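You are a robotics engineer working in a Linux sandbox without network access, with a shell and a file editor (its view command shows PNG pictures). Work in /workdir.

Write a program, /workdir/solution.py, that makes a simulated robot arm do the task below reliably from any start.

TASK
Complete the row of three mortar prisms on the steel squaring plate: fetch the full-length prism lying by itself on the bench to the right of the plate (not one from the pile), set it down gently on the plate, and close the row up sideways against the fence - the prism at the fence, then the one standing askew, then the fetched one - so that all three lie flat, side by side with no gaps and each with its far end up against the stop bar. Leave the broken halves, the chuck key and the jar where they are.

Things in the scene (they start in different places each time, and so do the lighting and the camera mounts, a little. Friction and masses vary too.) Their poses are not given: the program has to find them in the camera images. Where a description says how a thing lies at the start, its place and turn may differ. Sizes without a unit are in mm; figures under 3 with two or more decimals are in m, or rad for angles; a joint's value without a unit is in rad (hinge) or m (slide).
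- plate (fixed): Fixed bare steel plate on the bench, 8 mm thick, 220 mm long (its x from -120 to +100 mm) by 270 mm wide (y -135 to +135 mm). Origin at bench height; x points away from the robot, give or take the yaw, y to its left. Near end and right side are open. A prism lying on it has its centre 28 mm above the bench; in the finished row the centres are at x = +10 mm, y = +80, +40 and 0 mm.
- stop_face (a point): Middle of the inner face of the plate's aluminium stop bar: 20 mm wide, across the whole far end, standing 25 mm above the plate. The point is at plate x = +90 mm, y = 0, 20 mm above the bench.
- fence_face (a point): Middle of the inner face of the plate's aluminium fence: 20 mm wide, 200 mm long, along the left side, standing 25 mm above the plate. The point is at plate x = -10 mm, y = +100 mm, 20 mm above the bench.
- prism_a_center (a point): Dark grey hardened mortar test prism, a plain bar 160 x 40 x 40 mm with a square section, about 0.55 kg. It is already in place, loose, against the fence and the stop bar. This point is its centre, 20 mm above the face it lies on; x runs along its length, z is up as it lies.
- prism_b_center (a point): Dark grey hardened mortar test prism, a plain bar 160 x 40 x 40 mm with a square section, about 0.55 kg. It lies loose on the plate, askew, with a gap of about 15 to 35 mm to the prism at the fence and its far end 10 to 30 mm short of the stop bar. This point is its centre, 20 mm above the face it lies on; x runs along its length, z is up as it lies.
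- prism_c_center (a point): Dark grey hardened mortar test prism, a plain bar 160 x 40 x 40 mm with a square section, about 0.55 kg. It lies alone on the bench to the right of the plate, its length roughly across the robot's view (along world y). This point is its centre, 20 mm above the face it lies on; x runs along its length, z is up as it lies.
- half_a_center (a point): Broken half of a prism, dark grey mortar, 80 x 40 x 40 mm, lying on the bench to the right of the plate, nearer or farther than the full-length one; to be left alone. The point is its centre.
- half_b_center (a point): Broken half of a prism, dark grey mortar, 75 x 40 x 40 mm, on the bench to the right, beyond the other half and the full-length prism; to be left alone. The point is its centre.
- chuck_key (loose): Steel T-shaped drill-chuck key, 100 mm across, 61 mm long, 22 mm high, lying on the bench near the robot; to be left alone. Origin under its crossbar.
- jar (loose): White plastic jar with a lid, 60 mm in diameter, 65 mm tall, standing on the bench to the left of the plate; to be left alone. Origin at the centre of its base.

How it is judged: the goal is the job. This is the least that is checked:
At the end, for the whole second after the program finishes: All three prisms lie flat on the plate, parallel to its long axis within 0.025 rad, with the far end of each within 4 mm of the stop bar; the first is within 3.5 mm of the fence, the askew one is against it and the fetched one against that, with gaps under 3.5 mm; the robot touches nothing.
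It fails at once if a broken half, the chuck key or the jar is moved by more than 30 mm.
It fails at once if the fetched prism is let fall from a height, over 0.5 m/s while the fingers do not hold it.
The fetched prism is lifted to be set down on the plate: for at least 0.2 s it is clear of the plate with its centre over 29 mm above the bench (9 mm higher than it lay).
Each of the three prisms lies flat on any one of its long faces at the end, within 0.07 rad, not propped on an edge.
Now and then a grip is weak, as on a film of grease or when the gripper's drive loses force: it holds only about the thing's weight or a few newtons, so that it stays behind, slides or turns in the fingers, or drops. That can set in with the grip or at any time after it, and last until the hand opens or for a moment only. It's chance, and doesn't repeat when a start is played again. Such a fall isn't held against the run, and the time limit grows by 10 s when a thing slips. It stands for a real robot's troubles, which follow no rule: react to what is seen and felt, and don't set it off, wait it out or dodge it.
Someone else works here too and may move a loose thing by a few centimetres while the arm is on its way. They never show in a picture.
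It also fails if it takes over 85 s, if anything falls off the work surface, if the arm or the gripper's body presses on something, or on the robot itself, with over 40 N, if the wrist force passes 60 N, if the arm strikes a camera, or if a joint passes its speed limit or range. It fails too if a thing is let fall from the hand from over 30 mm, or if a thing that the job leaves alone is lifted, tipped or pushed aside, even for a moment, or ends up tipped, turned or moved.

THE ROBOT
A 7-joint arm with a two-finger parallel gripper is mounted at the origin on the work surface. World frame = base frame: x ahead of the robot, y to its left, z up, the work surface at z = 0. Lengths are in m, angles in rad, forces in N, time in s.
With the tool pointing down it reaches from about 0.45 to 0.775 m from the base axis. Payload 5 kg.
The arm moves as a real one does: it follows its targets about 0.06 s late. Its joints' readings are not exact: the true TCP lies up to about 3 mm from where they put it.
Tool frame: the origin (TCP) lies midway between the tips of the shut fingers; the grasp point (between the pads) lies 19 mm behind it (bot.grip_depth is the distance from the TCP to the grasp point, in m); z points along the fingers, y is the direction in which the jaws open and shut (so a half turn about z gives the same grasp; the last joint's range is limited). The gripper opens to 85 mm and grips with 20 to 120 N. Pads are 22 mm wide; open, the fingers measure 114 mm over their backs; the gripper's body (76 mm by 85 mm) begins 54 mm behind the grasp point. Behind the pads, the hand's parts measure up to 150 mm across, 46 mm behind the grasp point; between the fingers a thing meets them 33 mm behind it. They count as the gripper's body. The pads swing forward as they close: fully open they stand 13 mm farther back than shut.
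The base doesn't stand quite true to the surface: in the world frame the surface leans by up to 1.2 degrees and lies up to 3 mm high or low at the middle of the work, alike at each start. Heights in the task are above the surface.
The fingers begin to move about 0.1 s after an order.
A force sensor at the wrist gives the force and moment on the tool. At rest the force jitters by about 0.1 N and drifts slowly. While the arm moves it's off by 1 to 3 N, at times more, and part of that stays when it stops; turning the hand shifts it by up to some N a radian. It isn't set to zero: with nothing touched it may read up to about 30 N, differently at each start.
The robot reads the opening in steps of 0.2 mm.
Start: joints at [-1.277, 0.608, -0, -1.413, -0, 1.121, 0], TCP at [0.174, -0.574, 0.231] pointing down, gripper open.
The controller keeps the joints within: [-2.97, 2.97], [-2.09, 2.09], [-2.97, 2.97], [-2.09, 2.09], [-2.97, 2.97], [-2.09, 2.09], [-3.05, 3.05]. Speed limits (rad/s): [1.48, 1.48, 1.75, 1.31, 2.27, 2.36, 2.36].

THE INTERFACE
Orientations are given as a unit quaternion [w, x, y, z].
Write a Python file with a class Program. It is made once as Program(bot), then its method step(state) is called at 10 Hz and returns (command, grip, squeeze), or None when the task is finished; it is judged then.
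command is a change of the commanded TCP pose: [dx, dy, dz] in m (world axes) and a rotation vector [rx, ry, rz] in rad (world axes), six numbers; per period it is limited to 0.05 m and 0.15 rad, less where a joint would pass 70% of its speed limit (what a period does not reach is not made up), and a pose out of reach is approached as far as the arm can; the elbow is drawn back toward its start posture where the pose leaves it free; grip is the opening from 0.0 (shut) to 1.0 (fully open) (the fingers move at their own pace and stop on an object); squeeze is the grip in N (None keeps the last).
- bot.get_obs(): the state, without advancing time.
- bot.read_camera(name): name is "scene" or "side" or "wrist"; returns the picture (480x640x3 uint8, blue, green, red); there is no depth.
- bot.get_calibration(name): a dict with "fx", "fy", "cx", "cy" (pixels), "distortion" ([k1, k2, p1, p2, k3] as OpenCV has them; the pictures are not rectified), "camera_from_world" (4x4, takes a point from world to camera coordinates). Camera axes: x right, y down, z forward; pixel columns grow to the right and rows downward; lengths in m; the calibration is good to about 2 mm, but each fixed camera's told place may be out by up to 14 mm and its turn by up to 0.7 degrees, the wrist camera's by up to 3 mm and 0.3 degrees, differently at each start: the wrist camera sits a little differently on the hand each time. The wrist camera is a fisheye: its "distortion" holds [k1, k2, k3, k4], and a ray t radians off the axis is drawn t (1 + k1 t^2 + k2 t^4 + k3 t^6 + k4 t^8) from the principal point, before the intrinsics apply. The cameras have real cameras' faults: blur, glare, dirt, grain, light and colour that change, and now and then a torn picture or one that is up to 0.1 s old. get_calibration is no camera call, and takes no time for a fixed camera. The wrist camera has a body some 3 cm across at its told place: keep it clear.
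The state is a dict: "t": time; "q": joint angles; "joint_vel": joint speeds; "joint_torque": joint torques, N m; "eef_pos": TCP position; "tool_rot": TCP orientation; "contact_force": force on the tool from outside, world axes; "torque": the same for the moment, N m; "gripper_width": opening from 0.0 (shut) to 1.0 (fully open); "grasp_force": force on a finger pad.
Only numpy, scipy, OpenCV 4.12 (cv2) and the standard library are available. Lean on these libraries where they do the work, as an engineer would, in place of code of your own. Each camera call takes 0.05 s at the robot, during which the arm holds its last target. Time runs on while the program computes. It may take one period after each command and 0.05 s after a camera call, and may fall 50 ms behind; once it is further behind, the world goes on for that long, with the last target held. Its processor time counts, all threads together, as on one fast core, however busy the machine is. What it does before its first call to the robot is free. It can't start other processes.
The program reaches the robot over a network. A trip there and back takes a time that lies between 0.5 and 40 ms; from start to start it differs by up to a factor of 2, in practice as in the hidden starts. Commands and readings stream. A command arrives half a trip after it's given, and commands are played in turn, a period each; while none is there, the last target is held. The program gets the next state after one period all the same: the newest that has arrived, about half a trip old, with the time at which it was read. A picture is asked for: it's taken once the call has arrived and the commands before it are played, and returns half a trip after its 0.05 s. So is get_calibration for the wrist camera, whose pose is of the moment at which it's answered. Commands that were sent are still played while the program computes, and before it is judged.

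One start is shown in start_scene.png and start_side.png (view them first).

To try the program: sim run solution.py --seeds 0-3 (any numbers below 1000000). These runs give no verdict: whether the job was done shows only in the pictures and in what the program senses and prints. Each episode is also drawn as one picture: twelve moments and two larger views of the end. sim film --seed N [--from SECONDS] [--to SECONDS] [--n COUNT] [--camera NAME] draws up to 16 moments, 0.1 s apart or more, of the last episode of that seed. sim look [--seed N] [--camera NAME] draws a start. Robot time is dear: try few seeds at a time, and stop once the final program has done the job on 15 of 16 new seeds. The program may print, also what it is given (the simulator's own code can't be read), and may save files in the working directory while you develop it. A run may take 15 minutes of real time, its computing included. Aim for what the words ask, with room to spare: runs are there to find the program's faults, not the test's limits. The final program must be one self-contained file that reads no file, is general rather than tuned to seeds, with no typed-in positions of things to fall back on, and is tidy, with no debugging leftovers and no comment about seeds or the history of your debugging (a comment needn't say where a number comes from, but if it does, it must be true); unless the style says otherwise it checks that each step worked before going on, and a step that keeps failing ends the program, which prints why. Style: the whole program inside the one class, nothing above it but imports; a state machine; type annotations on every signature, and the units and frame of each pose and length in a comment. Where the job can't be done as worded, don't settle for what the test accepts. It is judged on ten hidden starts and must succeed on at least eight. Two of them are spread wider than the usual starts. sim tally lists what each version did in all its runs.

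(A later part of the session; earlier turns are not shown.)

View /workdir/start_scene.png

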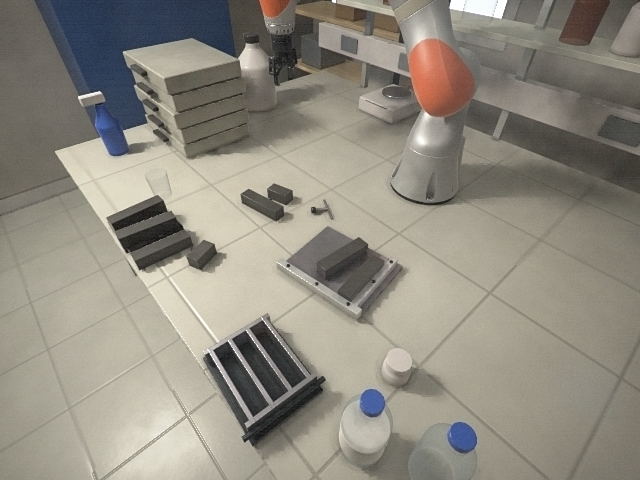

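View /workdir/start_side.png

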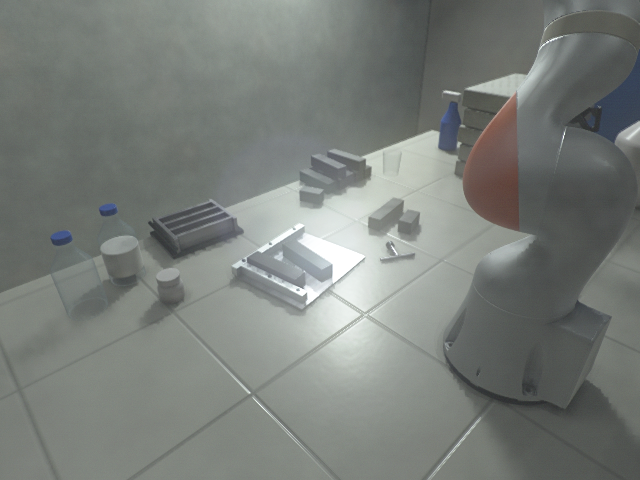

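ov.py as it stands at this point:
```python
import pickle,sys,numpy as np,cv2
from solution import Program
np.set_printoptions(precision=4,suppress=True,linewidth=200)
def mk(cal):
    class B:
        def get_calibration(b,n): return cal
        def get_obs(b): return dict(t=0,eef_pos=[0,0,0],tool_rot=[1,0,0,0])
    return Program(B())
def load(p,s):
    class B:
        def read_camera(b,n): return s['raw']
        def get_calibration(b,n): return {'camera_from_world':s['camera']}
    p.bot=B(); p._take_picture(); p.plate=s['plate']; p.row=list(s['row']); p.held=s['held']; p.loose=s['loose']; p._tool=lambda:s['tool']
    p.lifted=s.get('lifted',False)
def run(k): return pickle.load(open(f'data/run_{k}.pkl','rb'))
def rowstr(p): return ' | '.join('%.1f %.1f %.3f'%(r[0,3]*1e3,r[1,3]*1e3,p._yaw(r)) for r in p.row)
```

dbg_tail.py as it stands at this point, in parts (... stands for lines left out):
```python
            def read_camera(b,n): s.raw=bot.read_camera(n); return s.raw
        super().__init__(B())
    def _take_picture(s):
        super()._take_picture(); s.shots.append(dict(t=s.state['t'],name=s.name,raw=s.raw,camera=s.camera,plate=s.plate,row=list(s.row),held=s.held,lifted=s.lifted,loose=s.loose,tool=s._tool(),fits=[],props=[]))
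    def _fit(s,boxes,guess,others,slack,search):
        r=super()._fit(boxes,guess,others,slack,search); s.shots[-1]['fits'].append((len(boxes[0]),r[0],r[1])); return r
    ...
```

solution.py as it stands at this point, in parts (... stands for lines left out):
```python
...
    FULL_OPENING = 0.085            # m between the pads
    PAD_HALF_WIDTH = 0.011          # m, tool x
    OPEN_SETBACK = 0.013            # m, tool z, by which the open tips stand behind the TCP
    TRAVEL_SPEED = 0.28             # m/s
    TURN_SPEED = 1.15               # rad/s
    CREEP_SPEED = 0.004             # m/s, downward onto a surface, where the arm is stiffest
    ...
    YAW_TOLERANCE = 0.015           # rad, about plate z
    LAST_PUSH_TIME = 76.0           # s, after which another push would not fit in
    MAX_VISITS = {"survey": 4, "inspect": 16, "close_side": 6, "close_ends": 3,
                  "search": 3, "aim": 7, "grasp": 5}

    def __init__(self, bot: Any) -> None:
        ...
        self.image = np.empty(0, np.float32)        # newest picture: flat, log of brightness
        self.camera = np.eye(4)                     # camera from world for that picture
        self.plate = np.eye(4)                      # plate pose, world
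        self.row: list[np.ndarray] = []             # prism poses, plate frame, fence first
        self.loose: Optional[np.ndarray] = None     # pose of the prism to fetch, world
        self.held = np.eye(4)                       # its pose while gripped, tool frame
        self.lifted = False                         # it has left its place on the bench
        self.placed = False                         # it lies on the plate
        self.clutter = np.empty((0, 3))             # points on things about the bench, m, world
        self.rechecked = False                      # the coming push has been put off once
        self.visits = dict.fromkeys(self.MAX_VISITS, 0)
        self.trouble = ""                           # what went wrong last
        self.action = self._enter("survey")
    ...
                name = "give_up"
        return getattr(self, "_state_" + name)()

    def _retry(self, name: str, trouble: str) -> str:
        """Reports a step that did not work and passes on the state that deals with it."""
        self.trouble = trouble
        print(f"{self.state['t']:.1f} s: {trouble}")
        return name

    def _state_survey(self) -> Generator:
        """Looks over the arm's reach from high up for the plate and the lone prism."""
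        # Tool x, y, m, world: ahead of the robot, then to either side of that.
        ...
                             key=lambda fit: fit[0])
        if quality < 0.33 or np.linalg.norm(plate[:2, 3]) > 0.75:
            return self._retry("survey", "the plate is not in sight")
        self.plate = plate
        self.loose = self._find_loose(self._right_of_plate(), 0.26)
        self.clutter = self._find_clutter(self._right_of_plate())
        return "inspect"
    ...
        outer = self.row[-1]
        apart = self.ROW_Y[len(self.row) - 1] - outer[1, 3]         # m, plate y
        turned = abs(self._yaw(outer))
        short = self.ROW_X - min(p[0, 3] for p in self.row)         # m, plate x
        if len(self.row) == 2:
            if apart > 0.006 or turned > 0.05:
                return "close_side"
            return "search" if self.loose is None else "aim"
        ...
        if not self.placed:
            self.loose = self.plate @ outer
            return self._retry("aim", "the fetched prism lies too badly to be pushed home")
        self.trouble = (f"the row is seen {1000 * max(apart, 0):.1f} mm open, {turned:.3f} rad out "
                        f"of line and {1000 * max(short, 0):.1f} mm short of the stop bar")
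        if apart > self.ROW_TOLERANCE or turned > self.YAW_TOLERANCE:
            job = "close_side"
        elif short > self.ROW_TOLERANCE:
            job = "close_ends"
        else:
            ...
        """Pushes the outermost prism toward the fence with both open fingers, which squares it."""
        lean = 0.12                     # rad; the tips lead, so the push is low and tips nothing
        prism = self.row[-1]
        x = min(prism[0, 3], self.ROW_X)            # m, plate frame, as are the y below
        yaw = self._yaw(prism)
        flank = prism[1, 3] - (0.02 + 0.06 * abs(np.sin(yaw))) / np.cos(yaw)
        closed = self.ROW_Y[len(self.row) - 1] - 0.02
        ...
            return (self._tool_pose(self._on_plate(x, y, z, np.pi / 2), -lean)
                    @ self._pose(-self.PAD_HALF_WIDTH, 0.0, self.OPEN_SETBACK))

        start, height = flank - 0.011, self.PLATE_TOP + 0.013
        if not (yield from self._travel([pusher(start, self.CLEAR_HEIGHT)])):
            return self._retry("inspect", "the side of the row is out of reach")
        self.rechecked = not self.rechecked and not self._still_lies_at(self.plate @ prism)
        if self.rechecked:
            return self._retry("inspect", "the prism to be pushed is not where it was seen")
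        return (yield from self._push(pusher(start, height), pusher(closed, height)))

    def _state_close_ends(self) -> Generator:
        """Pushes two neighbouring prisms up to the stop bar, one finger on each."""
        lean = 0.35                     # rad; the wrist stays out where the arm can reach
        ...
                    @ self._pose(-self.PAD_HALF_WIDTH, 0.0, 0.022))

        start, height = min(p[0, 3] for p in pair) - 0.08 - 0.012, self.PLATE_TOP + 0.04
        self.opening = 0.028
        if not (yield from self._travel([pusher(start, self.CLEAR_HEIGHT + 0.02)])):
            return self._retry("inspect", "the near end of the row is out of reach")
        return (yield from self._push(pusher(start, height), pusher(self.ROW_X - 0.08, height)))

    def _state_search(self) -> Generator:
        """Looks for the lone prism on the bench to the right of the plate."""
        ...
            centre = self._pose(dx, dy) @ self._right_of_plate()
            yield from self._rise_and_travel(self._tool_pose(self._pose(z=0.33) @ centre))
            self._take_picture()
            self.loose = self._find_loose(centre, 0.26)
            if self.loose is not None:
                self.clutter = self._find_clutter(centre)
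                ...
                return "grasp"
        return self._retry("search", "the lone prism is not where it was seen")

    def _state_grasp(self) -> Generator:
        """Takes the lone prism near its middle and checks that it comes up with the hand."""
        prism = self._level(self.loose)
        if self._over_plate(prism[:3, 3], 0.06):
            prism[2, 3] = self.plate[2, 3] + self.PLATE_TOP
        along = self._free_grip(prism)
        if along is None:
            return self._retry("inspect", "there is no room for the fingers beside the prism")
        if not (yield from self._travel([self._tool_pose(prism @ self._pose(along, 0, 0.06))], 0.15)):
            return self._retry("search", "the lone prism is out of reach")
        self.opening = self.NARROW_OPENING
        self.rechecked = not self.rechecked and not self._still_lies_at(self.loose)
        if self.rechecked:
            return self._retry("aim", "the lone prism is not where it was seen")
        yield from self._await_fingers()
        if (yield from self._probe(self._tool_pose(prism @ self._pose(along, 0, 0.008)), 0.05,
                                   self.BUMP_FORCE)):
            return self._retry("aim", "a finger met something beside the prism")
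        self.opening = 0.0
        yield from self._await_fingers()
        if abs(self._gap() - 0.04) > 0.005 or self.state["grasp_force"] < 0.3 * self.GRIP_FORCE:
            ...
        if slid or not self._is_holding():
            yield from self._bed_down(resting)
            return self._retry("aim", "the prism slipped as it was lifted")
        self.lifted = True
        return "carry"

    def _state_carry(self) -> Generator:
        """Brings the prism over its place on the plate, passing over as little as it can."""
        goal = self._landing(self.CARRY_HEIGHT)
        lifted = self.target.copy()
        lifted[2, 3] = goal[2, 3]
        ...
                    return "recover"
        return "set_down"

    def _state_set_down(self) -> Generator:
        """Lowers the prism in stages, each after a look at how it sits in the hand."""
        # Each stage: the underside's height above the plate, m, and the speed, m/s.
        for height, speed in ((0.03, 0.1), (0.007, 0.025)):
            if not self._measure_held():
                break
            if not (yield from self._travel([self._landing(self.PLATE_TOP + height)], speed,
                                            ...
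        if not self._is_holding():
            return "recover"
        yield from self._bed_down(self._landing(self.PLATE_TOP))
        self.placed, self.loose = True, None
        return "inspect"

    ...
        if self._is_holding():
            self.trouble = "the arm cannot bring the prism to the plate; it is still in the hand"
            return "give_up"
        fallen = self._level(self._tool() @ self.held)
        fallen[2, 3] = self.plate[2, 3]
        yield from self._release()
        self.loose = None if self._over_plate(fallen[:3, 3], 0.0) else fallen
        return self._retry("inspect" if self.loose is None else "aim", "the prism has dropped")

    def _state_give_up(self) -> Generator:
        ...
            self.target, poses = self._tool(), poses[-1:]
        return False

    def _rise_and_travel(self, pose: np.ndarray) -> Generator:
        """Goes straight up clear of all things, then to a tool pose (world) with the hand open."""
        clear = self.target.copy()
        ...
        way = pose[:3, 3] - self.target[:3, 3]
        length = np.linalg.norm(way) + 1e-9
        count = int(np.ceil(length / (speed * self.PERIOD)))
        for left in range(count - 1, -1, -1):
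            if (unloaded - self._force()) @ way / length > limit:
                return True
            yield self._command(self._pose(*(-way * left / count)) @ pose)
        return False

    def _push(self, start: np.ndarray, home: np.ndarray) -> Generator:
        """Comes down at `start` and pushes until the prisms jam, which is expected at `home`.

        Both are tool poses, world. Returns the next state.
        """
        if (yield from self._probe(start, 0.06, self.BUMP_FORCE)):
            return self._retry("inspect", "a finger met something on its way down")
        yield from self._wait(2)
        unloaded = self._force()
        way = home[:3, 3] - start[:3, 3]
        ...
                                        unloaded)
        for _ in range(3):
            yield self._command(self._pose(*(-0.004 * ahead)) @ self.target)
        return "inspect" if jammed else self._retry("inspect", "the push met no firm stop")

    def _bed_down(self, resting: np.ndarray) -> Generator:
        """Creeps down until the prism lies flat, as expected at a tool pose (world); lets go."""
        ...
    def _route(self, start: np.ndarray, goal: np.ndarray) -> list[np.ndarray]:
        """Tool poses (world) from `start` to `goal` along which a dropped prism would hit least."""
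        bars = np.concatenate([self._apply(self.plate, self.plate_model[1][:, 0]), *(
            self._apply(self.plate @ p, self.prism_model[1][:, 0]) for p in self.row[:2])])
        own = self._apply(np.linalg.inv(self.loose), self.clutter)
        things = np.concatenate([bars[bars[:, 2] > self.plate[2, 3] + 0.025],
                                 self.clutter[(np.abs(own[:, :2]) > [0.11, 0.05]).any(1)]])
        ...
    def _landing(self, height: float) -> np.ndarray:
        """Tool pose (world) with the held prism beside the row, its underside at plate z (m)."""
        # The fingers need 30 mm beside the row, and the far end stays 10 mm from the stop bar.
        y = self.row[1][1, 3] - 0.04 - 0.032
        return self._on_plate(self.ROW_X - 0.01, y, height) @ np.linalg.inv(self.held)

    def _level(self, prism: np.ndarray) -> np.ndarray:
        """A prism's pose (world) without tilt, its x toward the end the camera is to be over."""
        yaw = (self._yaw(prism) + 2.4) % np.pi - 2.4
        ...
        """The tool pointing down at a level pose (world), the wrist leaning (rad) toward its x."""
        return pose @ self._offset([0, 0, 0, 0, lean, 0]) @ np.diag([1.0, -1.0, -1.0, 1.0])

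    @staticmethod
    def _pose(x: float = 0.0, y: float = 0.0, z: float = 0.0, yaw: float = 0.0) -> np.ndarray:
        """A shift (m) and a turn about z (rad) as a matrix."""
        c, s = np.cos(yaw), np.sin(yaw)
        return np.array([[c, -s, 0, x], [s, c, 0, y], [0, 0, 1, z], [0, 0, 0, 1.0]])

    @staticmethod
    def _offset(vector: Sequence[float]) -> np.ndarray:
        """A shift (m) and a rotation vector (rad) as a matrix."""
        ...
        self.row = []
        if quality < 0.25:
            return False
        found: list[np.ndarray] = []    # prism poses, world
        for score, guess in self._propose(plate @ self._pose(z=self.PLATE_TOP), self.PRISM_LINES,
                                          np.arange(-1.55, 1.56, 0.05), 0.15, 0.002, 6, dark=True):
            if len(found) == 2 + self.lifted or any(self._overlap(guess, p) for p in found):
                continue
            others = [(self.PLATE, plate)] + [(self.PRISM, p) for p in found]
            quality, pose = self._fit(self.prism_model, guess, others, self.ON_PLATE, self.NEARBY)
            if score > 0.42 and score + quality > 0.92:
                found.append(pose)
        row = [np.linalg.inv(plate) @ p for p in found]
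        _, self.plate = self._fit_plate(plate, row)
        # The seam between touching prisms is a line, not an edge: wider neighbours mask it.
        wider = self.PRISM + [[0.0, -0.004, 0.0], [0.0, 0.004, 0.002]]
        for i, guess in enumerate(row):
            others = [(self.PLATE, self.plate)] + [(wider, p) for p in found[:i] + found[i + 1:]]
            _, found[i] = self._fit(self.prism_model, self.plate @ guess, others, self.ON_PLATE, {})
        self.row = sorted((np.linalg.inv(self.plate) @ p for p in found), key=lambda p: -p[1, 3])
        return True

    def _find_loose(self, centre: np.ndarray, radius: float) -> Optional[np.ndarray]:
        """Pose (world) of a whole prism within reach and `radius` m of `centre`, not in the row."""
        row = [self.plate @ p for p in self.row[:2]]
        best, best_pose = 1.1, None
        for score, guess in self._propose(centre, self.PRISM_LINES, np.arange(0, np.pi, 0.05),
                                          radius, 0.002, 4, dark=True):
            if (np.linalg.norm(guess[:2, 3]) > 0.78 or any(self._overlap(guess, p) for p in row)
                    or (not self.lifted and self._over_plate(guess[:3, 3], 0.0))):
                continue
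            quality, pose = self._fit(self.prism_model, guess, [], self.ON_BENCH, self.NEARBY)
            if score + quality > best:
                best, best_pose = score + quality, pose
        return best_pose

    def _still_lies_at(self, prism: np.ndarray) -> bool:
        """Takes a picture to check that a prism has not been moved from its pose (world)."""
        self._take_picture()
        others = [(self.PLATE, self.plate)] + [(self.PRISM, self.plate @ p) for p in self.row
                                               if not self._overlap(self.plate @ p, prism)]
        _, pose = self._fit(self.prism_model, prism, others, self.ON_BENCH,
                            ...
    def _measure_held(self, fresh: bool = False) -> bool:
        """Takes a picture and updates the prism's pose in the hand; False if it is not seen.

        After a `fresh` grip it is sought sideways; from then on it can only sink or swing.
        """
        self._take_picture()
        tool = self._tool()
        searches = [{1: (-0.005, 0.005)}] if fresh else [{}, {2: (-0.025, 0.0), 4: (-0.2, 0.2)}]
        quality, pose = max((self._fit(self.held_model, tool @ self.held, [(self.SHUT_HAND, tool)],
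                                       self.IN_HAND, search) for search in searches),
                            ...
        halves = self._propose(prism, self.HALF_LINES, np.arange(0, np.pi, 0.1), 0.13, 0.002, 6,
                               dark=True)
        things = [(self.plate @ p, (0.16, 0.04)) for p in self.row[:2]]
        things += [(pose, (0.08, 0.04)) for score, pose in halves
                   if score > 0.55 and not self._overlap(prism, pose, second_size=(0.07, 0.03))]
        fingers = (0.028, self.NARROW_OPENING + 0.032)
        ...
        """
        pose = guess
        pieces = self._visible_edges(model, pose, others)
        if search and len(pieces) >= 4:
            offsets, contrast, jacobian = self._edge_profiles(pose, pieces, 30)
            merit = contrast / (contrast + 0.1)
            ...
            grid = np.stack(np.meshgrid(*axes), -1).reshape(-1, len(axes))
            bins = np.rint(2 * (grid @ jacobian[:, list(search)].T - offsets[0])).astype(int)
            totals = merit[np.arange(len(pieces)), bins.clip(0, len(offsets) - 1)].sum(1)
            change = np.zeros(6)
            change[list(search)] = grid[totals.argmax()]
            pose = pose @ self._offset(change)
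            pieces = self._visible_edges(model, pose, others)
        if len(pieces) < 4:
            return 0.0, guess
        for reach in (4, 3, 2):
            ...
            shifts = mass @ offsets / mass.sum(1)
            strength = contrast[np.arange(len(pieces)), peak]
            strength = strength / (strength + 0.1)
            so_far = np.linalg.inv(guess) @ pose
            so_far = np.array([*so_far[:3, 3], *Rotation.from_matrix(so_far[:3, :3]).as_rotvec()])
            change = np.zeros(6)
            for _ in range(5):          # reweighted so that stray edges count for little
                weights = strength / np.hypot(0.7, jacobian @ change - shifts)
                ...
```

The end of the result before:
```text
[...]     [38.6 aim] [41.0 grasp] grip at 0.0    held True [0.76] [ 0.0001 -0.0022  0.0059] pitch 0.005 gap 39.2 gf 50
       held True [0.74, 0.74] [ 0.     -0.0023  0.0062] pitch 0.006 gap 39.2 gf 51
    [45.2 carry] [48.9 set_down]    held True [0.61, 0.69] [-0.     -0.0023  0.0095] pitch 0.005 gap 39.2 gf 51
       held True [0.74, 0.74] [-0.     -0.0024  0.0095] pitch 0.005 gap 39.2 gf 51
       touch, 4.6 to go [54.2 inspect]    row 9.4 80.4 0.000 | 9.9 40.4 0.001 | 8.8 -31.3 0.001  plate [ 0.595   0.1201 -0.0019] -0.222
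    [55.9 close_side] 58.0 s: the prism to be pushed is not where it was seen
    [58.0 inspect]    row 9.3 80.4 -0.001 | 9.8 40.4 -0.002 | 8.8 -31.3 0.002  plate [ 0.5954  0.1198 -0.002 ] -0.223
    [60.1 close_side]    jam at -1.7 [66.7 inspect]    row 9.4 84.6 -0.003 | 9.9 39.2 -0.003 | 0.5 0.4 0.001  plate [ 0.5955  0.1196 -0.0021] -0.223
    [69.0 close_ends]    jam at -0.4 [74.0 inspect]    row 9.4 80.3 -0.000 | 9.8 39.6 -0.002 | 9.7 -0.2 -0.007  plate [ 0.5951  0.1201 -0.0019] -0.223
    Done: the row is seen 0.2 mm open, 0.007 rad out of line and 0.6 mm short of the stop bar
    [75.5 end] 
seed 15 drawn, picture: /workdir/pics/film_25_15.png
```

```bash
cd /workdir; cat >> ov.py <<'E'
def draw(p,items,z=2):
    g=np.exp(p.image)-15
    o=cv2.cvtColor(cv2.resize(np.clip(g*170/np.percentile(g,80),0,255).astype(np.uint8),None,fx=z,fy=z,interpolation=cv2.INTER_CUBIC),cv2.COLOR_GRAY2BGR)
    for i,(m,T) in enumerate(items):
        for pc in p._project(T,p._visible_edges(m,T,[(a[0],b) for a,b in items[:i]+items[i+1:]])):
            q=(pc.mean(0)+.5)*z-.5; cv2.circle(o,tuple((q*16).astype(int)),20,(0,0,255) if m is p.plate_model else (0,255,0),-1,cv2.LINE_AA,4)
    return o
E
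cat > t7.py <<'E'
from ov import *
out=[]
for k,t in ((15,5.2),(13,5.1),(12,34.8),(15,55.9),(15,69),(14,48.7)):
    L,shots,cal=run(k); p=mk(cal)
    s=min([s for s in shots if 'result' in s],key=lambda s:abs(s['t']-t)); load(p,s); P,row=s['result']
    print(k,t,[(round(a,2),(np.linalg.inv(P)@T)[:2,3]) for a,T in s['props'][0]][:4],[round(f[1],2) for f in s['fits']])
    out.append(draw(p,[(p.plate_model,P)]+[(p.prism_model,P@r) for r in row])[140:840,580:1260])
cv2.imwrite('pics/t.png',np.vstack([np.hstack(out[:3]),np.hstack(out[3:])]))
E
python3 t7.py
```

View /workdir/pics/t.png

View /workdir/pics/film_20_10.png

```text
15 5.2 [(0.8, array([0.0101, 0.08  ])), (0.74, array([-0.0208, -0.0373])), (0.46, array([0.0007, 0.0272])), (0.39, array([-0.0519,  0.08  ]))] [0.59, 0.6, 0.69, 0.63, 0.6, 0.61, 0.69, 0.63]
13 5.1 [(0.78, array([-0.0386, -0.0255])), (0.7, array([0.0079, 0.08  ])), (0.44, array([-0.0005, -0.0722])), (0.36, array([-0.0729,  0.0245]))] [0.63, 0.63, 0.75, 0.71, 0.65, 0.65, 0.75, 0.71]
12 34.8 [(0.72, array([ 0.004, -0.032])), (0.7, array([0.01 , 0.082])), (0.67, array([-0.01 ,  0.038])), (0.47, array([-0.054 ,  0.0299]))] [0.67, 0.67, 0.63, 0.5, 0.75, 0.67, 0.68, 0.63, 0.72, 0.75]
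15 55.9 [(0.79, array([0.0101, 0.042 ])), (0.79, array([0.0101, 0.082 ])), (0.56, array([ 0.0021, -0.032 ])), (0.42, array([-0.0542,  0.0259]))] [0.55, 0.55, 0.78, 0.75, 0.48, 0.59, 0.59, 0.81, 0.75, 0.51]
15 69 [(0.79, array([0.0101, 0.082 ])), (0.78, array([0.0081, 0.042 ])), (0.63, array([ 0.0001, -0.002 ])), (0.35, array([-0.0399,  0.0501]))] [0.57, 0.56, 0.48, 0.7, 0.57, 0.57, 0.57, 0.4, 0.75, 0.71]
14 48.7 [(0.75, array([0.0101, 0.038 ])), (0.74, array([0.0081, 0.082 ])), (0.71, array([ 0.0081, -0.002 ])), (0.41, array([-0.0553,  0.0462]))] [0.6, 0.6, 0.7, 0.6, 0.72, 0.65, 0.65, 0.67, 0.5, 0.74]
```

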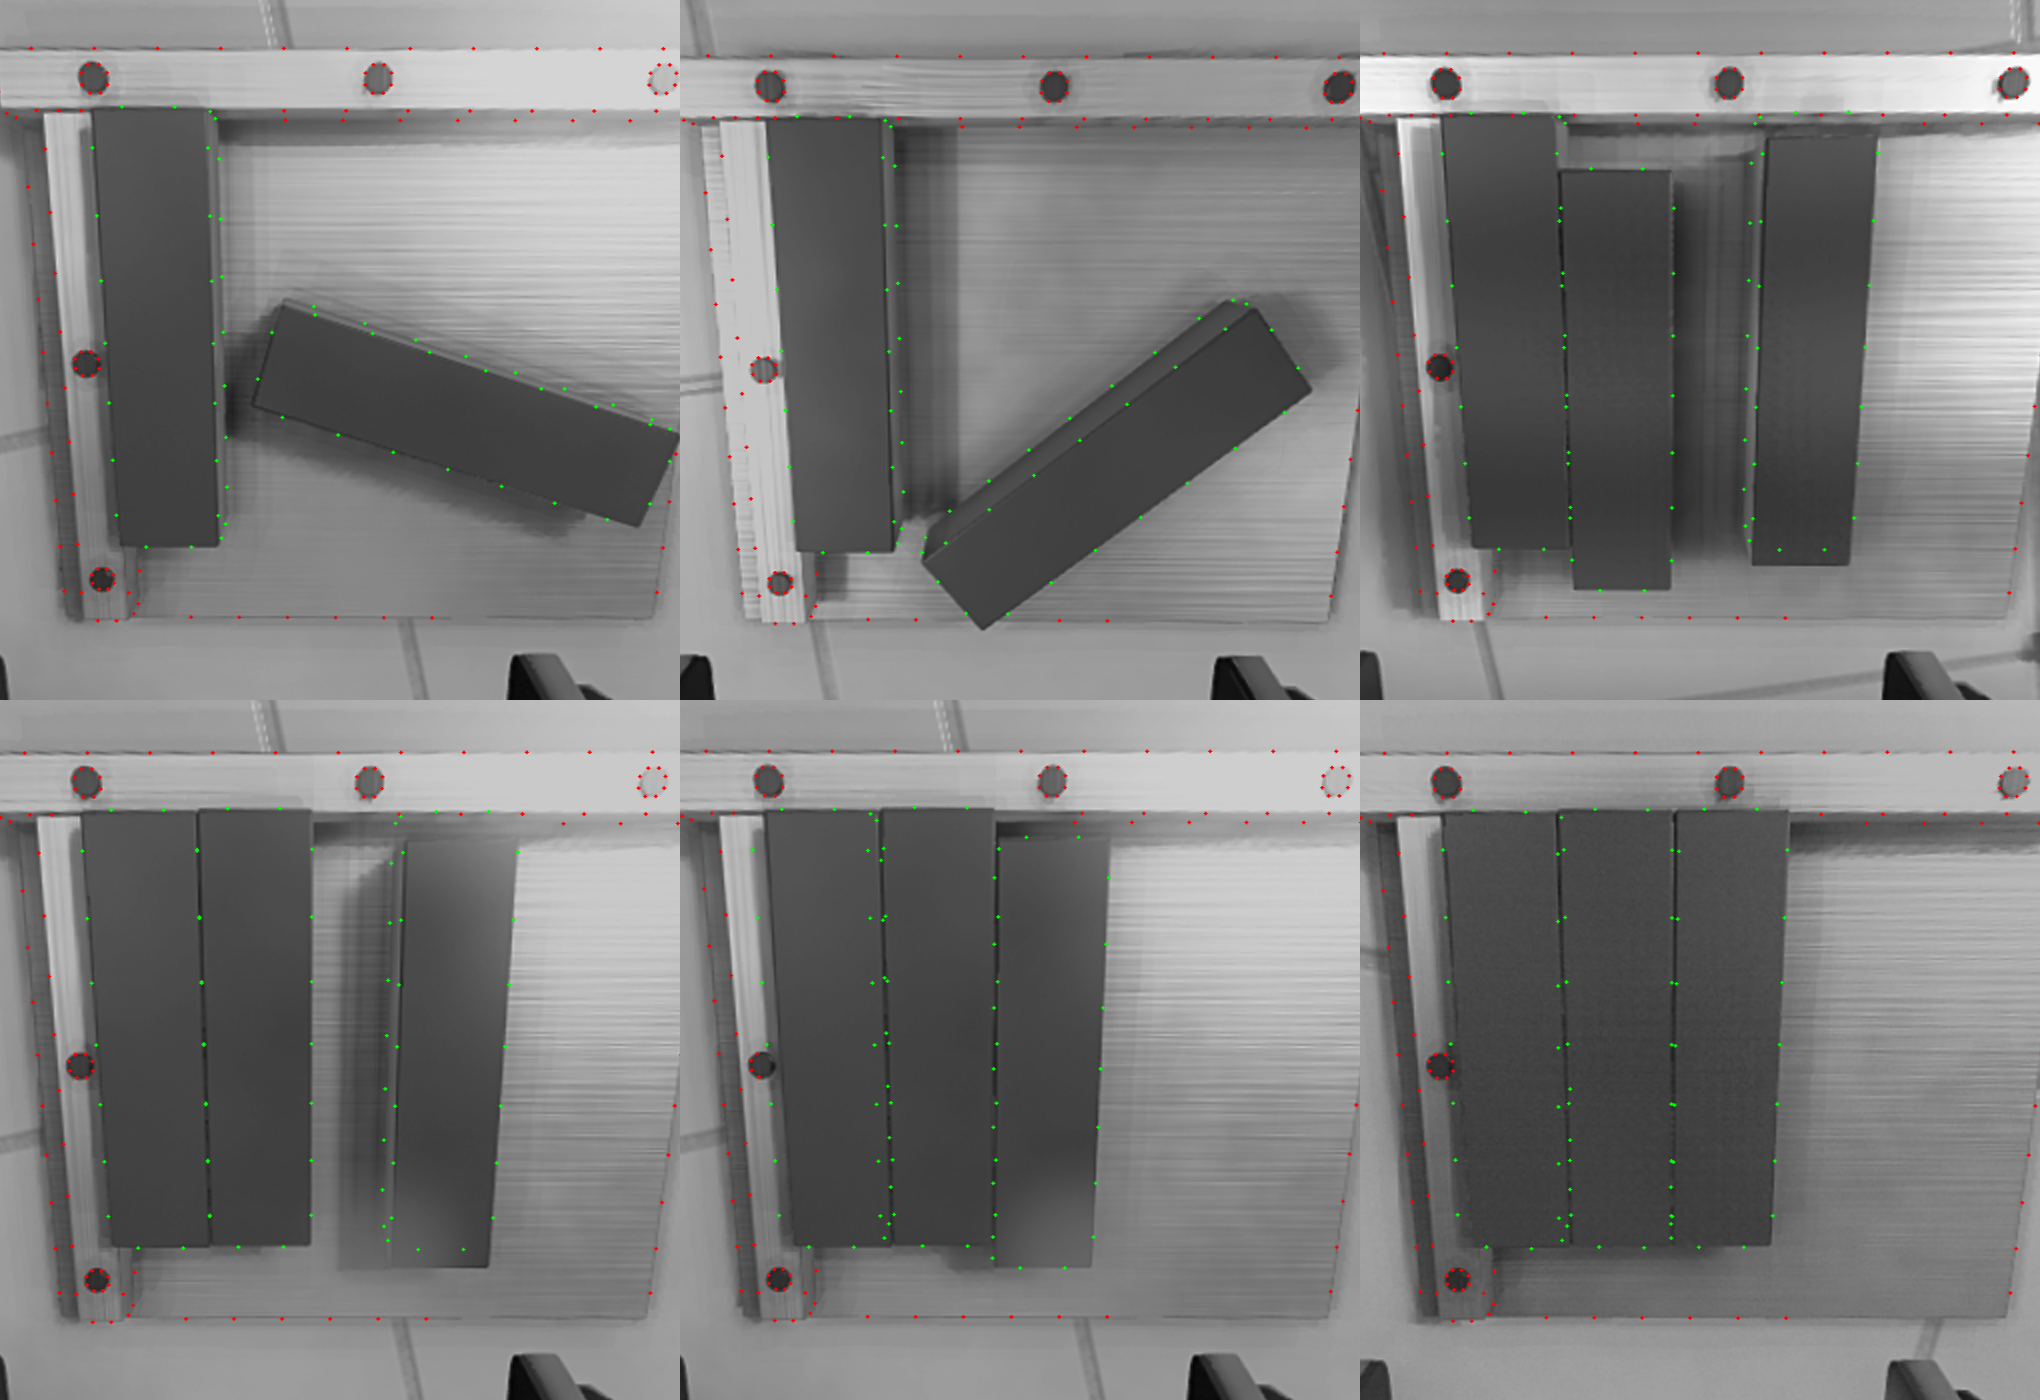

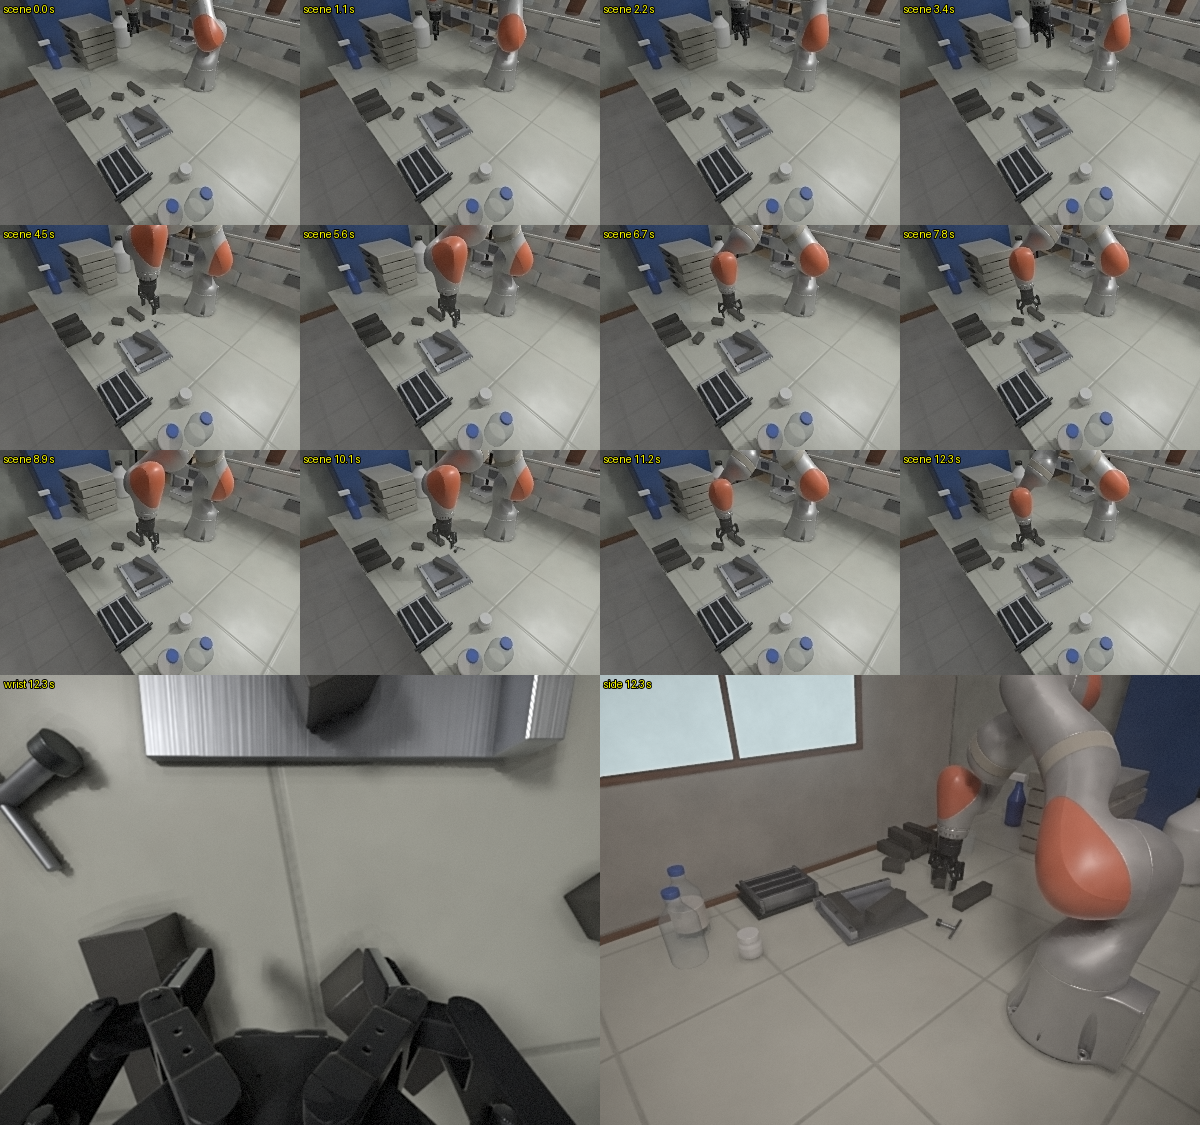

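```bash
cd /workdir; python3 - <<'E'
exec(open('ed.py').read())
block("        self.row: list","        self.clutter =",'''        self.row: list[np.ndarray] = []             # prism poses, plate frame, fence first
        self.lone: Optional[np.ndarray] = None      # pose of the prism to fetch, world
        self.wanted = np.eye(4)                     # pose of the prism being picked up, world
        self.held = np.eye(4)                       # its pose while gripped, tool frame
        self.lifted = False                         # the lone prism has left its place
        self.placed = False                         # and it lies on the plate
        self.butted = False                         # since then the stop bar has been felt
''')
rep('''"search": 3, "aim": 7, "grasp": 5}''','''"search": 3, "aim": 9, "grasp": 7}''')
rep("self.loose = self._find_loose(self._right_of_plate(), 0.26)","self.lone = self._find_prism(self._right_of_plate(), 0.26)")
rep("        self.plate = plate\n        self.lone","        self.plate, self.row = plate, []\n        self.lone")
block("        if len(self.row) == 2:\n            if apart","        self.trouble = (f",'''        self.placed = len(self.row) == 3
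        if self._lies_awkwardly():
            self.placed = False
            return self._pick(self.plate @ self.row.pop())
        if not self.placed:
            if apart > 0.04 or turned > 0.1:
                return "close_side"     # make room, and a straight side, for the third prism
            return "search" if self.lone is None else self._pick(self.lone)
''')
rep("elif short > self.ROW_TOLERANCE:","elif short > self.ROW_TOLERANCE or not self.butted:")
rep('''        x = min(prism[0, 3], self.ROW_X)            # m, plate frame, as are the y below
        yaw = self._yaw(prism)
        flank = prism[1, 3] - (0.02 + 0.06 * abs(np.sin(yaw))) / np.cos(yaw)
''','''        x = min(prism[0, 3], self.ROW_X)            # m, plate frame, as are the y below
''')
rep("start, height = flank - 0.011,","start, height = prism[1, 3] - self._half_span(prism) - 0.01,")
rep('''        return (yield from self._push(pusher(start, height), pusher(closed, height)))
''','''        yield from self._push(pusher(start, height), pusher(closed, height))
        return "inspect"
''')
rep('''        return (yield from self._push(pusher(start, height), pusher(self.ROW_X - 0.08, height)))
''','''        jammed = yield from self._push(pusher(start, height), pusher(self.ROW_X - 0.08, height))
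        self.butted |= jammed and pair[1] is self.row[2]
        return "inspect"
''')
rep("Both are tool poses, world. Returns the next state.","Both are tool poses, world. Returns whether the jam was felt.")
rep('''            return self._retry("inspect", "a finger met something on its way down")
''','''            self._report("a finger met something on its way down")
            return False
''')
rep('''        return "inspect" if jammed else self._retry("inspect", "the push met no firm stop")
''','''        if not jammed:
            self._report("the push met no firm stop")
        return jammed
''')
block("    def _retry","    def _state_survey",'''    def _report(self, trouble: str) -> None:
        self.trouble = trouble
        print(f"{self.state['t']:.1f} s: {trouble}")

    def _retry(self, name: str, trouble: str) -> str:
        """Reports a step that did not work and passes on the state that deals with it."""
        self._report(trouble)
        return name

    def _pick(self, prism: np.ndarray) -> str:
        """Chooses the prism (pose, world) to be picked up next and passes on the state for it."""
        self.wanted = self._level(prism, self.plate)
        return "aim"

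''')
block("            self.loose = self._find_loose(centre, 0.26)","    def _state_grasp",'''            self.lone = self._find_prism(centre, 0.26)
            if self.lone is not None:
                self.clutter = self._find_clutter(centre)
                return self._pick(self.lone)
        return self._retry("inspect", "the lone prism is not in sight")

    def _state_aim(self) -> Generator:
        """Hovers over the wanted prism until a close look finds it where it was expected."""
        for _ in range(3):
            expected = self.wanted
            yield from self._rise_and_travel(self._tool_pose(expected @ self._pose(-0.015, 0, 0.11)))
            self._take_picture()
            found = self._find_prism(expected, 0.07)
            if found is None:
                break
            self.wanted = self._level(found, expected)
            if np.linalg.norm(found[:2, 3] - expected[:2, 3]) < 0.012:
                return "grasp"
        if len(self.row) == 2:
            self.lone = None
        return self._retry("inspect", "the prism to be picked up is not where it was seen")

''')
block("    def _state_grasp","        self.opening = 0.0\n",'''    def _state_grasp(self) -> Generator:
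        """Takes the wanted prism near its middle and checks that it comes up with the hand."""
        prism = self.wanted
        along = self._free_grip(prism)
        if along is None:
            return self._retry("inspect", "there is no room for the fingers beside the prism")
        ground = prism @ self._pose(along)          # what lies under the fingers, world
        if self._over_plate(ground[:3, 3], 0.05):
            ground[2, 3] = self.plate[2, 3] + self.PLATE_TOP
        if not (yield from self._travel([self._tool_pose(ground @ self._pose(z=0.06))], 0.15)):
            return self._retry("inspect", "the prism to be picked up is out of reach")
        self.rechecked = not self.rechecked and not self._still_lies_at(prism)
        if self.rechecked:
            return self._retry("aim", "the prism to be picked up seems to have moved")
        yield from self._release()
        if (yield from self._probe(self._tool_pose(ground @ self._pose(z=0.008)), 0.05,
                                   self.BUMP_FORCE)):
            return self._retry("aim", "a finger met something beside the prism")
''')
rep('''        self.lifted = True
        return "carry"

''','''        return "turn" if len(self.row) == 1 else "carry"

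    def _state_turn(self) -> Generator:
        """Swings the askew prism into line just above the plate, clear of its neighbour."""
        prism = np.linalg.inv(self.plate) @ self.wanted
        x, height = -0.012, self.PLATE_TOP + 0.018  # m, plate frame, as is y
        y = min(prism[1, 3], self.row[0][1, 3] - 0.02 - self._half_span(prism) - 0.012)
        path = [self._on_plate(x, y, height, yaw) @ np.linalg.inv(self.held)
                for yaw in (self._yaw(prism), 0.0)]
        for leg in (path[:1], [path[1], self._landing(height)]):
            if not (yield from self._carry_along(leg, 0.12)):
                return "recover"
        return "set_down"

''')
block("        goal = self._landing(self.CARRY_HEIGHT)","    def _state_set_down",'''        self.lifted, self.butted, self.lone = True, False, None
        goal = self._landing(self.CARRY_HEIGHT)
        raised = self.target.copy()
        raised[2, 3] = goal[2, 3]
        for leg in ([raised], self._route(raised, goal)):
            if not (yield from self._carry_along(leg, 0.2)):
                return "recover"
        return "set_down"

''')
rep('''        for height, speed in ((0.03, 0.1), (0.007, 0.025)):
''','''        stages = ((0.03, 0.1), (0.007, 0.025))
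        for height, speed in stages if len(self.row) == 2 else stages[1:]:
''')
rep("self.placed, self.loose = True, None","self.placed = len(self.row) == 2")
rep("fallen = self._level(self._tool() @ self.held)","fallen = self._tool() @ self.held")
rep('''        self.loose = None if self._over_plate(fallen[:3, 3], 0.0) else fallen
        return self._retry("inspect" if self.loose is None else "aim", "the prism has dropped")''','''        self._report("the prism has dropped")
        return "inspect" if self._over_plate(fallen[:3, 3], 0.0) else self._pick(fallen)''')
rep('''    def _rise_and_travel(''','''    def _carry_along(self, poses: Sequence[np.ndarray], speed: float) -> Generator:
        """Takes the held prism through tool poses (world); returns whether it got there."""
        if (yield from self._travel(poses, speed, carrying=True)):
            return True
        # The grip may have given way for a moment only.
        yield from self._await_fingers()
        return self._is_holding() and (yield from self._travel(poses[-1:], speed / 2))

    def _rise_and_travel(''')
rep('''        for left in range(count - 1, -1, -1):
            if (unloaded - self._force()) @ way / length > limit:
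                return True
            yield self._command(self._pose(*(-way * left / count)) @ pose)
''','''        back = np.linalg.inv(pose) @ self.target
        back = np.array([*back[:3, 3], *Rotation.from_matrix(back[:3, :3]).as_rotvec()])
        for left in range(count - 1, -1, -1):
            if (unloaded - self._force()) @ way / length > limit:
                return True
            yield self._command(pose @ self._offset(back * left / count))
''')
rep('''        back = np.linalg.inv(pose) @ self.target
        back = np.array([*back[:3, 3], *Rotation.from_matrix(back[:3, :3]).as_rotvec()])
''','''        back = self._between(pose, self.target)
''')
rep('''            so_far = np.linalg.inv(guess) @ pose
            so_far = np.array([*so_far[:3, 3], *Rotation.from_matrix(so_far[:3, :3]).as_rotvec()])
''','''            so_far = self._between(guess, pose)
''')
rep('''    @staticmethod
    def _yaw(''','''    @staticmethod
    def _between(first: np.ndarray, second: np.ndarray) -> np.ndarray:
        """The shift (m) and rotation vector (rad) from one pose to another, in the first's frame."""
        pose = np.linalg.inv(first) @ second
        return np.array([*pose[:3, 3], *Rotation.from_matrix(pose[:3, :3]).as_rotvec()])

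    @staticmethod
    def _yaw(''')
s=s.replace("for p in self.row[:2]","for p in self.row")
rep("np.linalg.inv(self.loose), self.clutter","np.linalg.inv(self.wanted), self.clutter")
rep("y = self.row[1][1, 3] - 0.04 - 0.032","y = self.row[-1][1, 3] - 0.04 - 0.032")
block("    def _level(","    @staticmethod\n    def _pose",'''    def _half_span(self, prism: np.ndarray) -> float:
        """How far (m, plate y) a prism (pose, plate frame) reaches from its centre."""
        return 0.08 * abs(prism[1, 0]) + 0.02 * abs(prism[0, 0])

    def _lies_awkwardly(self) -> bool:
        """Whether the outermost prism is better picked up and put straight than pushed."""
        inner, outer = self.row[-2:]
        pushable = (abs(self._yaw(outer)) < 0.4 and -0.06 < outer[0, 3] < self.ROW_X + 0.008
                    and outer[1, 3] - self._half_span(outer) > -0.11)
        return not pushable and inner[1, 3] - outer[1, 3] > 0.066

    def _level(self, prism: np.ndarray, like: np.ndarray) -> np.ndarray:
        """A prism's pose (world) without tilt, its x within a quarter turn of that of `like`."""
        turn = (self._yaw(prism) - self._yaw(like) + np.pi / 2) % np.pi - np.pi / 2
        return self._pose(*prism[:3, 3], self._yaw(like) + turn)

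    def _tool_pose(self, pose: np.ndarray, lean: float = 0.0) -> np.ndarray:
        """The tool pointing down at a level pose (world), the wrist leaning (rad) toward its x.

        Near the base the wrist also leans outward, as far as the elbow's range requires.
        """
        tool = pose @ self._offset([0, 0, 0, 0, lean, 0]) @ np.diag([1.0, -1.0, -1.0, 1.0])
        wrist = tool[:3, 3] - self.HAND_LENGTH * tool[:3, 2] - [0.0, 0.0, self.SHOULDER_HEIGHT]
        lacking = max(self.FOLDED_REACH - np.linalg.norm(wrist), 0.0)
        axis = np.cross([0.0, 0.0, 1.0], wrist) / np.linalg.norm(wrist[:2])
        tool[:3, :3] = Rotation.from_rotvec(axis * lacking / self.HAND_LENGTH).as_matrix() @ tool[:3, :3]
        return tool

''')
rep("    TRAVEL_SPEED = ","""    HAND_LENGTH = 0.30              # m, tool z, from the wrist's centre to the TCP
    SHOULDER_HEIGHT = 0.36          # m, world z
    FOLDED_REACH = 0.425            # m from shoulder to wrist with the elbow near its limit
    TRAVEL_SPEED = """)
block("        found: list[np.ndarray] = []","    def _still_lies_at",'''        found: list[np.ndarray] = []    # prism poses, world
        for score, guess in self._propose(plate @ self._pose(z=self.PLATE_TOP), self.PRISM_LINES,
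                                          np.arange(-1.55, 1.56, 0.05), 0.15, 0.002, 6, dark=True):
            if len(found) == 2 + self.lifted or any(self._overlap(guess, p) for p in found):
                continue
            others = [(self.PLATE, plate)] + [(self.PRISM, p) for p in found]
            quality, _ = self._fit(self.prism_model, guess, others, self.ON_PLATE, self.NEARBY)
            if score > 0.42 and score + quality > 0.92:
                found.append(guess)
        _, self.plate = self._fit_plate(plate, [np.linalg.inv(plate) @ p for p in found])
        # The stop bar's edge and the seams are easily taken for a prism's edges, so they are masked.
        bar = self.PLATE[1:2] + [[-0.016, 0.0, 0.0], [0.0, 0.0, 0.025]]
        wider = self.PRISM + [[0.0, -0.005, 0.0], [0.0, 0.005, 0.002]]
        for search in ({0: (-0.006, 0.006), 1: (-0.004, 0.004), 5: (-0.03, 0.03)}, {}):
            for i, guess in enumerate(found):
                others = [(self.PLATE, self.plate), (bar, self.plate)]
                others += [(wider, p) for p in found if p is not guess]
                _, found[i] = self._fit(self.prism_model, guess, others, self.ON_PLATE, search)
        self.row = sorted((np.linalg.inv(self.plate) @ self._level(p, self.plate) for p in found),
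                          key=lambda p: -p[1, 3])
        return True

    def _find_prism(self, centre: np.ndarray, radius: float) -> Optional[np.ndarray]:
        """Pose (world) of a whole prism within reach and `radius` m of `centre`, not in the row."""
        row = [self.plate @ p for p in self.row]
        best, best_pose = 1.1, None
        for score, guess in self._propose(centre, self.PRISM_LINES, np.arange(0, np.pi, 0.05),
                                          radius, 0.002, 4, dark=True):
            if (np.linalg.norm(guess[:2, 3]) > 0.78 or any(self._overlap(guess, p) for p in row)
                    or (not row and self._over_plate(guess[:3, 3], 0.0))):
                continue
            quality, pose = self._fit(self.prism_model, guess, [], self.ON_BENCH, self.NEARBY)
            if score + quality > best:
                best, best_pose = score + quality, pose
        return best_pose

''')
rep("searches = [{1: (-0.005, 0.005)}] if fresh else [{}, {2: (-0.025, 0.0), 4: (-0.2, 0.2)}]",
"""searches = ([{1: (-0.005, 0.005), 2: (-0.004, 0.004), 4: (-0.1, 0.1)}] if fresh
                    else [{}, {2: (-0.025, 0.0), 4: (-0.2, 0.2)}])""")
rep("After a `fresh` grip it is sought sideways; from then on it can only sink or swing.","After a `fresh` grip it is sought all round; from then on it can only sink or swing.")
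rep("        things += [(pose, (0.08","        things += [(self.plate @ self._pose(0.1), (0.02, 0.27))]    # the stop bar\n        things += [(pose, (0.08")
rep("""            change = np.zeros(6)
            change[list(search)]""","""            totals -= 0.2 * ((grid / np.abs(grid).max(0)) ** 2).sum(1)      # in doubt, stay near
            change = np.zeros(6)
            change[list(search)]""")
s=s.replace("if len(pieces) < 4:","if len(pieces) < 2:").replace("len(pieces) >= 4:","len(pieces) >= 2:")
save()
d=open('dbg_tail.py').read().replace("loose=s.loose","loose=s.wanted"); open('dbg_tail.py','w').write(d)
d=open('ov.py').read().replace("p.loose=","p.wanted="); open('ov.py','w').write(d)
E
grep -n "loose" solution.py
cat > t8.py <<'E'
from ov import *
for k in map(int,sys.argv[1:]):
    L,shots,cal=run(k); p=mk(cal); lifted=False; print(k); prev=''
    for s in shots:
        load(p,s); p.lifted=lifted
        if s['name']=='inspect':
            p._measure_row(); print('   ',rowstr(p))
        if s['name']=='set_down': lifted=True
E
python3 t8.py 0 1 2 3 4 5 6 7 8 11 12 13 14 15
```

```text
0
    9.9 79.5 -0.000 | -9.2 23.8 -0.118
    9.4 79.7 0.005 | -11.7 41.4 -0.004
    9.2 79.5 0.005 | -11.9 41.3 -0.003 | 1.9 -32.6 0.006
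    9.4 79.7 0.005 | -11.8 38.0 0.002 | 1.8 0.2 0.001
    9.8 79.6 0.006 | 10.0 38.0 -0.006 | 10.1 0.0 0.002
1
    9.1 79.7 -0.001 | -21.2 -0.6 0.022
    9.0 80.3 -0.000 | -20.6 41.0 0.012
    9.0 80.3 0.000 | -20.8 42.2 0.028 | 1.4 -30.7 0.006
    9.1 80.3 -0.000 | -20.8 39.1 -0.014 | 1.2 0.2 0.000
    9.0 80.3 0.000 | 12.1 42.0 0.000 | 9.8 -0.2 -0.004
2
    9.3 79.7 0.001 | -14.9 19.1 -0.084
    10.3 80.3 0.007 | -16.6 41.3 0.011
    10.4 80.3 0.007 | -16.6 41.4 0.013 | 1.9 -32.1 0.005
    10.3 80.3 0.006 | -21.0 39.8 -0.001 | 1.6 1.9 0.015
    10.3 80.3 0.007 | 9.8 40.0 0.000 | 9.8 1.7 0.007
3
    9.1 79.4 -0.000 | -14.6 -89.2 0.114
    10.6 79.8 0.003 | -12.3 41.2 -0.010
    10.1 79.8 0.003 | -12.3 41.2 -0.009 | -2.7 -31.0 0.003
    10.5 79.8 0.004 | -11.5 41.2 -0.010 | -1.1 1.8 -0.004
    9.0 79.8 0.003 | 11.2 42.0 0.029 | 11.6 1.2 -0.007
    11.7 79.8 0.003 | 11.7 42.0 0.017 | 11.9 1.2 -0.007
4
    9.6 79.5 -0.001 | -2.4 16.7 -0.003
    9.6 79.9 0.002 | -2.6 40.5 0.005
    9.6 80.0 0.002 | -2.6 40.5 0.008 | 2.3 -31.5 0.004
    9.7 79.9 0.002 | -2.6 38.0 -0.002 | 2.0 0.5 0.002
    9.5 80.0 0.003 | 12.0 42.0 -0.000 | 10.3 0.3 0.000
5
    9.1 79.5 0.001 | -21.9 5.5 0.198
    9.8 80.1 0.006 | -17.0 41.1 0.011
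    10.0 80.1 0.005 | -16.8 41.0 0.012 | 1.9 -32.0 0.008
    9.7 80.1 0.005 | -16.9 39.2 -0.004 | 2.1 0.0 -0.003
    8.8 80.0 0.005 | 9.7 42.0 -0.001 | 9.7 -0.0 -0.000
6
    9.6 79.3 0.000 | -14.3 -13.1 0.309
    9.8 79.9 0.001 | -6.5 40.1 0.001
    9.8 80.0 0.001 | -6.6 40.1 -0.001 | 2.0 -31.7 0.003
    9.8 80.0 0.001 | -6.4 42.0 -0.003 | 1.7 0.3 0.001
    9.8 80.0 0.001 | 12.0 42.0 0.000 | 10.5 0.1 0.000
7
    10.3 79.6 -0.002 | -21.0 -12.6 0.328
    10.1 79.9 -0.001 | -12.5 41.0 -0.008
    10.6 79.9 -0.000 | -12.5 40.9 -0.014 | -1.9 -31.5 0.002
    10.3 79.9 -0.000 | -12.3 42.0 -0.020 | -2.6 1.4 0.019
    10.5 79.9 -0.001 | 10.0 42.0 0.001 | 9.9 1.1 0.002
8
    9.4 79.5 0.001 | -17.9 15.3 -0.056
    9.6 80.2 0.001 | -19.1 40.1 0.003
    9.4 80.2 0.002 | -19.1 40.0 0.002 | 1.9 -33.4 0.003
    9.5 80.2 0.001 | -19.1 40.1 0.003 | 1.5 0.2 0.001
    9.5 80.2 0.002 | 10.2 38.0 -0.000 | 10.1 -0.0 -0.000
11
    9.2 79.7 0.001 | -15.1 -68.9 -0.181
    9.0 84.5 -0.004 | -20.0 40.1 0.001
    9.1 80.0 0.005 | -20.1 40.0 0.002 | 2.1 -33.5 -0.001
    9.1 84.6 -0.008 | -20.0 39.3 -0.008 | 1.6 0.2 0.002
    9.2 84.6 -0.010 | 10.1 39.1 -0.003 | 10.1 0.2 0.002
12
    9.3 79.3 -0.001 | -0.5 -51.9 -0.485
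    9.2 80.1 0.001 | -9.0 40.4 0.004
    9.1 80.1 0.001 | -8.9 39.6 -0.002 | 2.0 -31.8 0.008
    9.2 80.1 0.001 | -8.9 38.0 -0.004 | 2.1 0.4 0.003
    9.2 80.1 0.001 | 10.0 38.0 0.001 | 10.1 0.0 0.001
13
    8.9 79.7 -0.000 | -40.2 -25.1 -0.887
    8.8 79.9 0.000 | -73.0 40.1 -0.202
    8.7 80.0 0.002 | -78.0 40.0 -0.002
    8.7 79.9 0.002 | -78.0 40.0 -0.003 | 2.7 -33.3 0.005
    8.8 80.1 0.003 | -78.0 39.9 -0.001 | 2.4 0.2 0.001
    8.9 80.0 0.002 | 9.9 42.0 -0.000 | 9.9 0.2 0.003
14
    9.0 84.2 0.004 | -23.0 -4.2 -0.065
    9.2 85.1 -0.020 | -24.4 40.5 0.003
    9.0 85.5 0.001 | -24.5 40.5 0.002 | 1.5 -31.8 0.006
    8.8 84.9 -0.017 | -24.1 41.1 0.010 | 1.4 0.5 0.001
    9.1 85.4 0.001 | 9.8 39.0 -0.002 | 10.1 0.2 -0.001
15
    9.2 79.4 -0.002 | -19.6 -35.7 1.262
    9.3 79.4 -0.002 | -19.6 -35.7 1.262
    9.5 80.3 -0.002 | 12.1 -2.5 0.608
    9.4 80.4 0.001 | 10.2 40.3 -0.000
    9.5 80.4 -0.000 | 10.2 40.4 -0.001 | 0.7 -31.3 0.000
    9.4 80.3 -0.001 | 9.9 40.4 -0.002 | 0.4 -31.3 0.001
    9.4 80.3 -0.002 | 8.0 42.0 0.000 | 0.5 0.4 0.001
    9.6 80.3 0.000 | 10.1 38.0 -0.002 | 10.0 -0.2 -0.007
```

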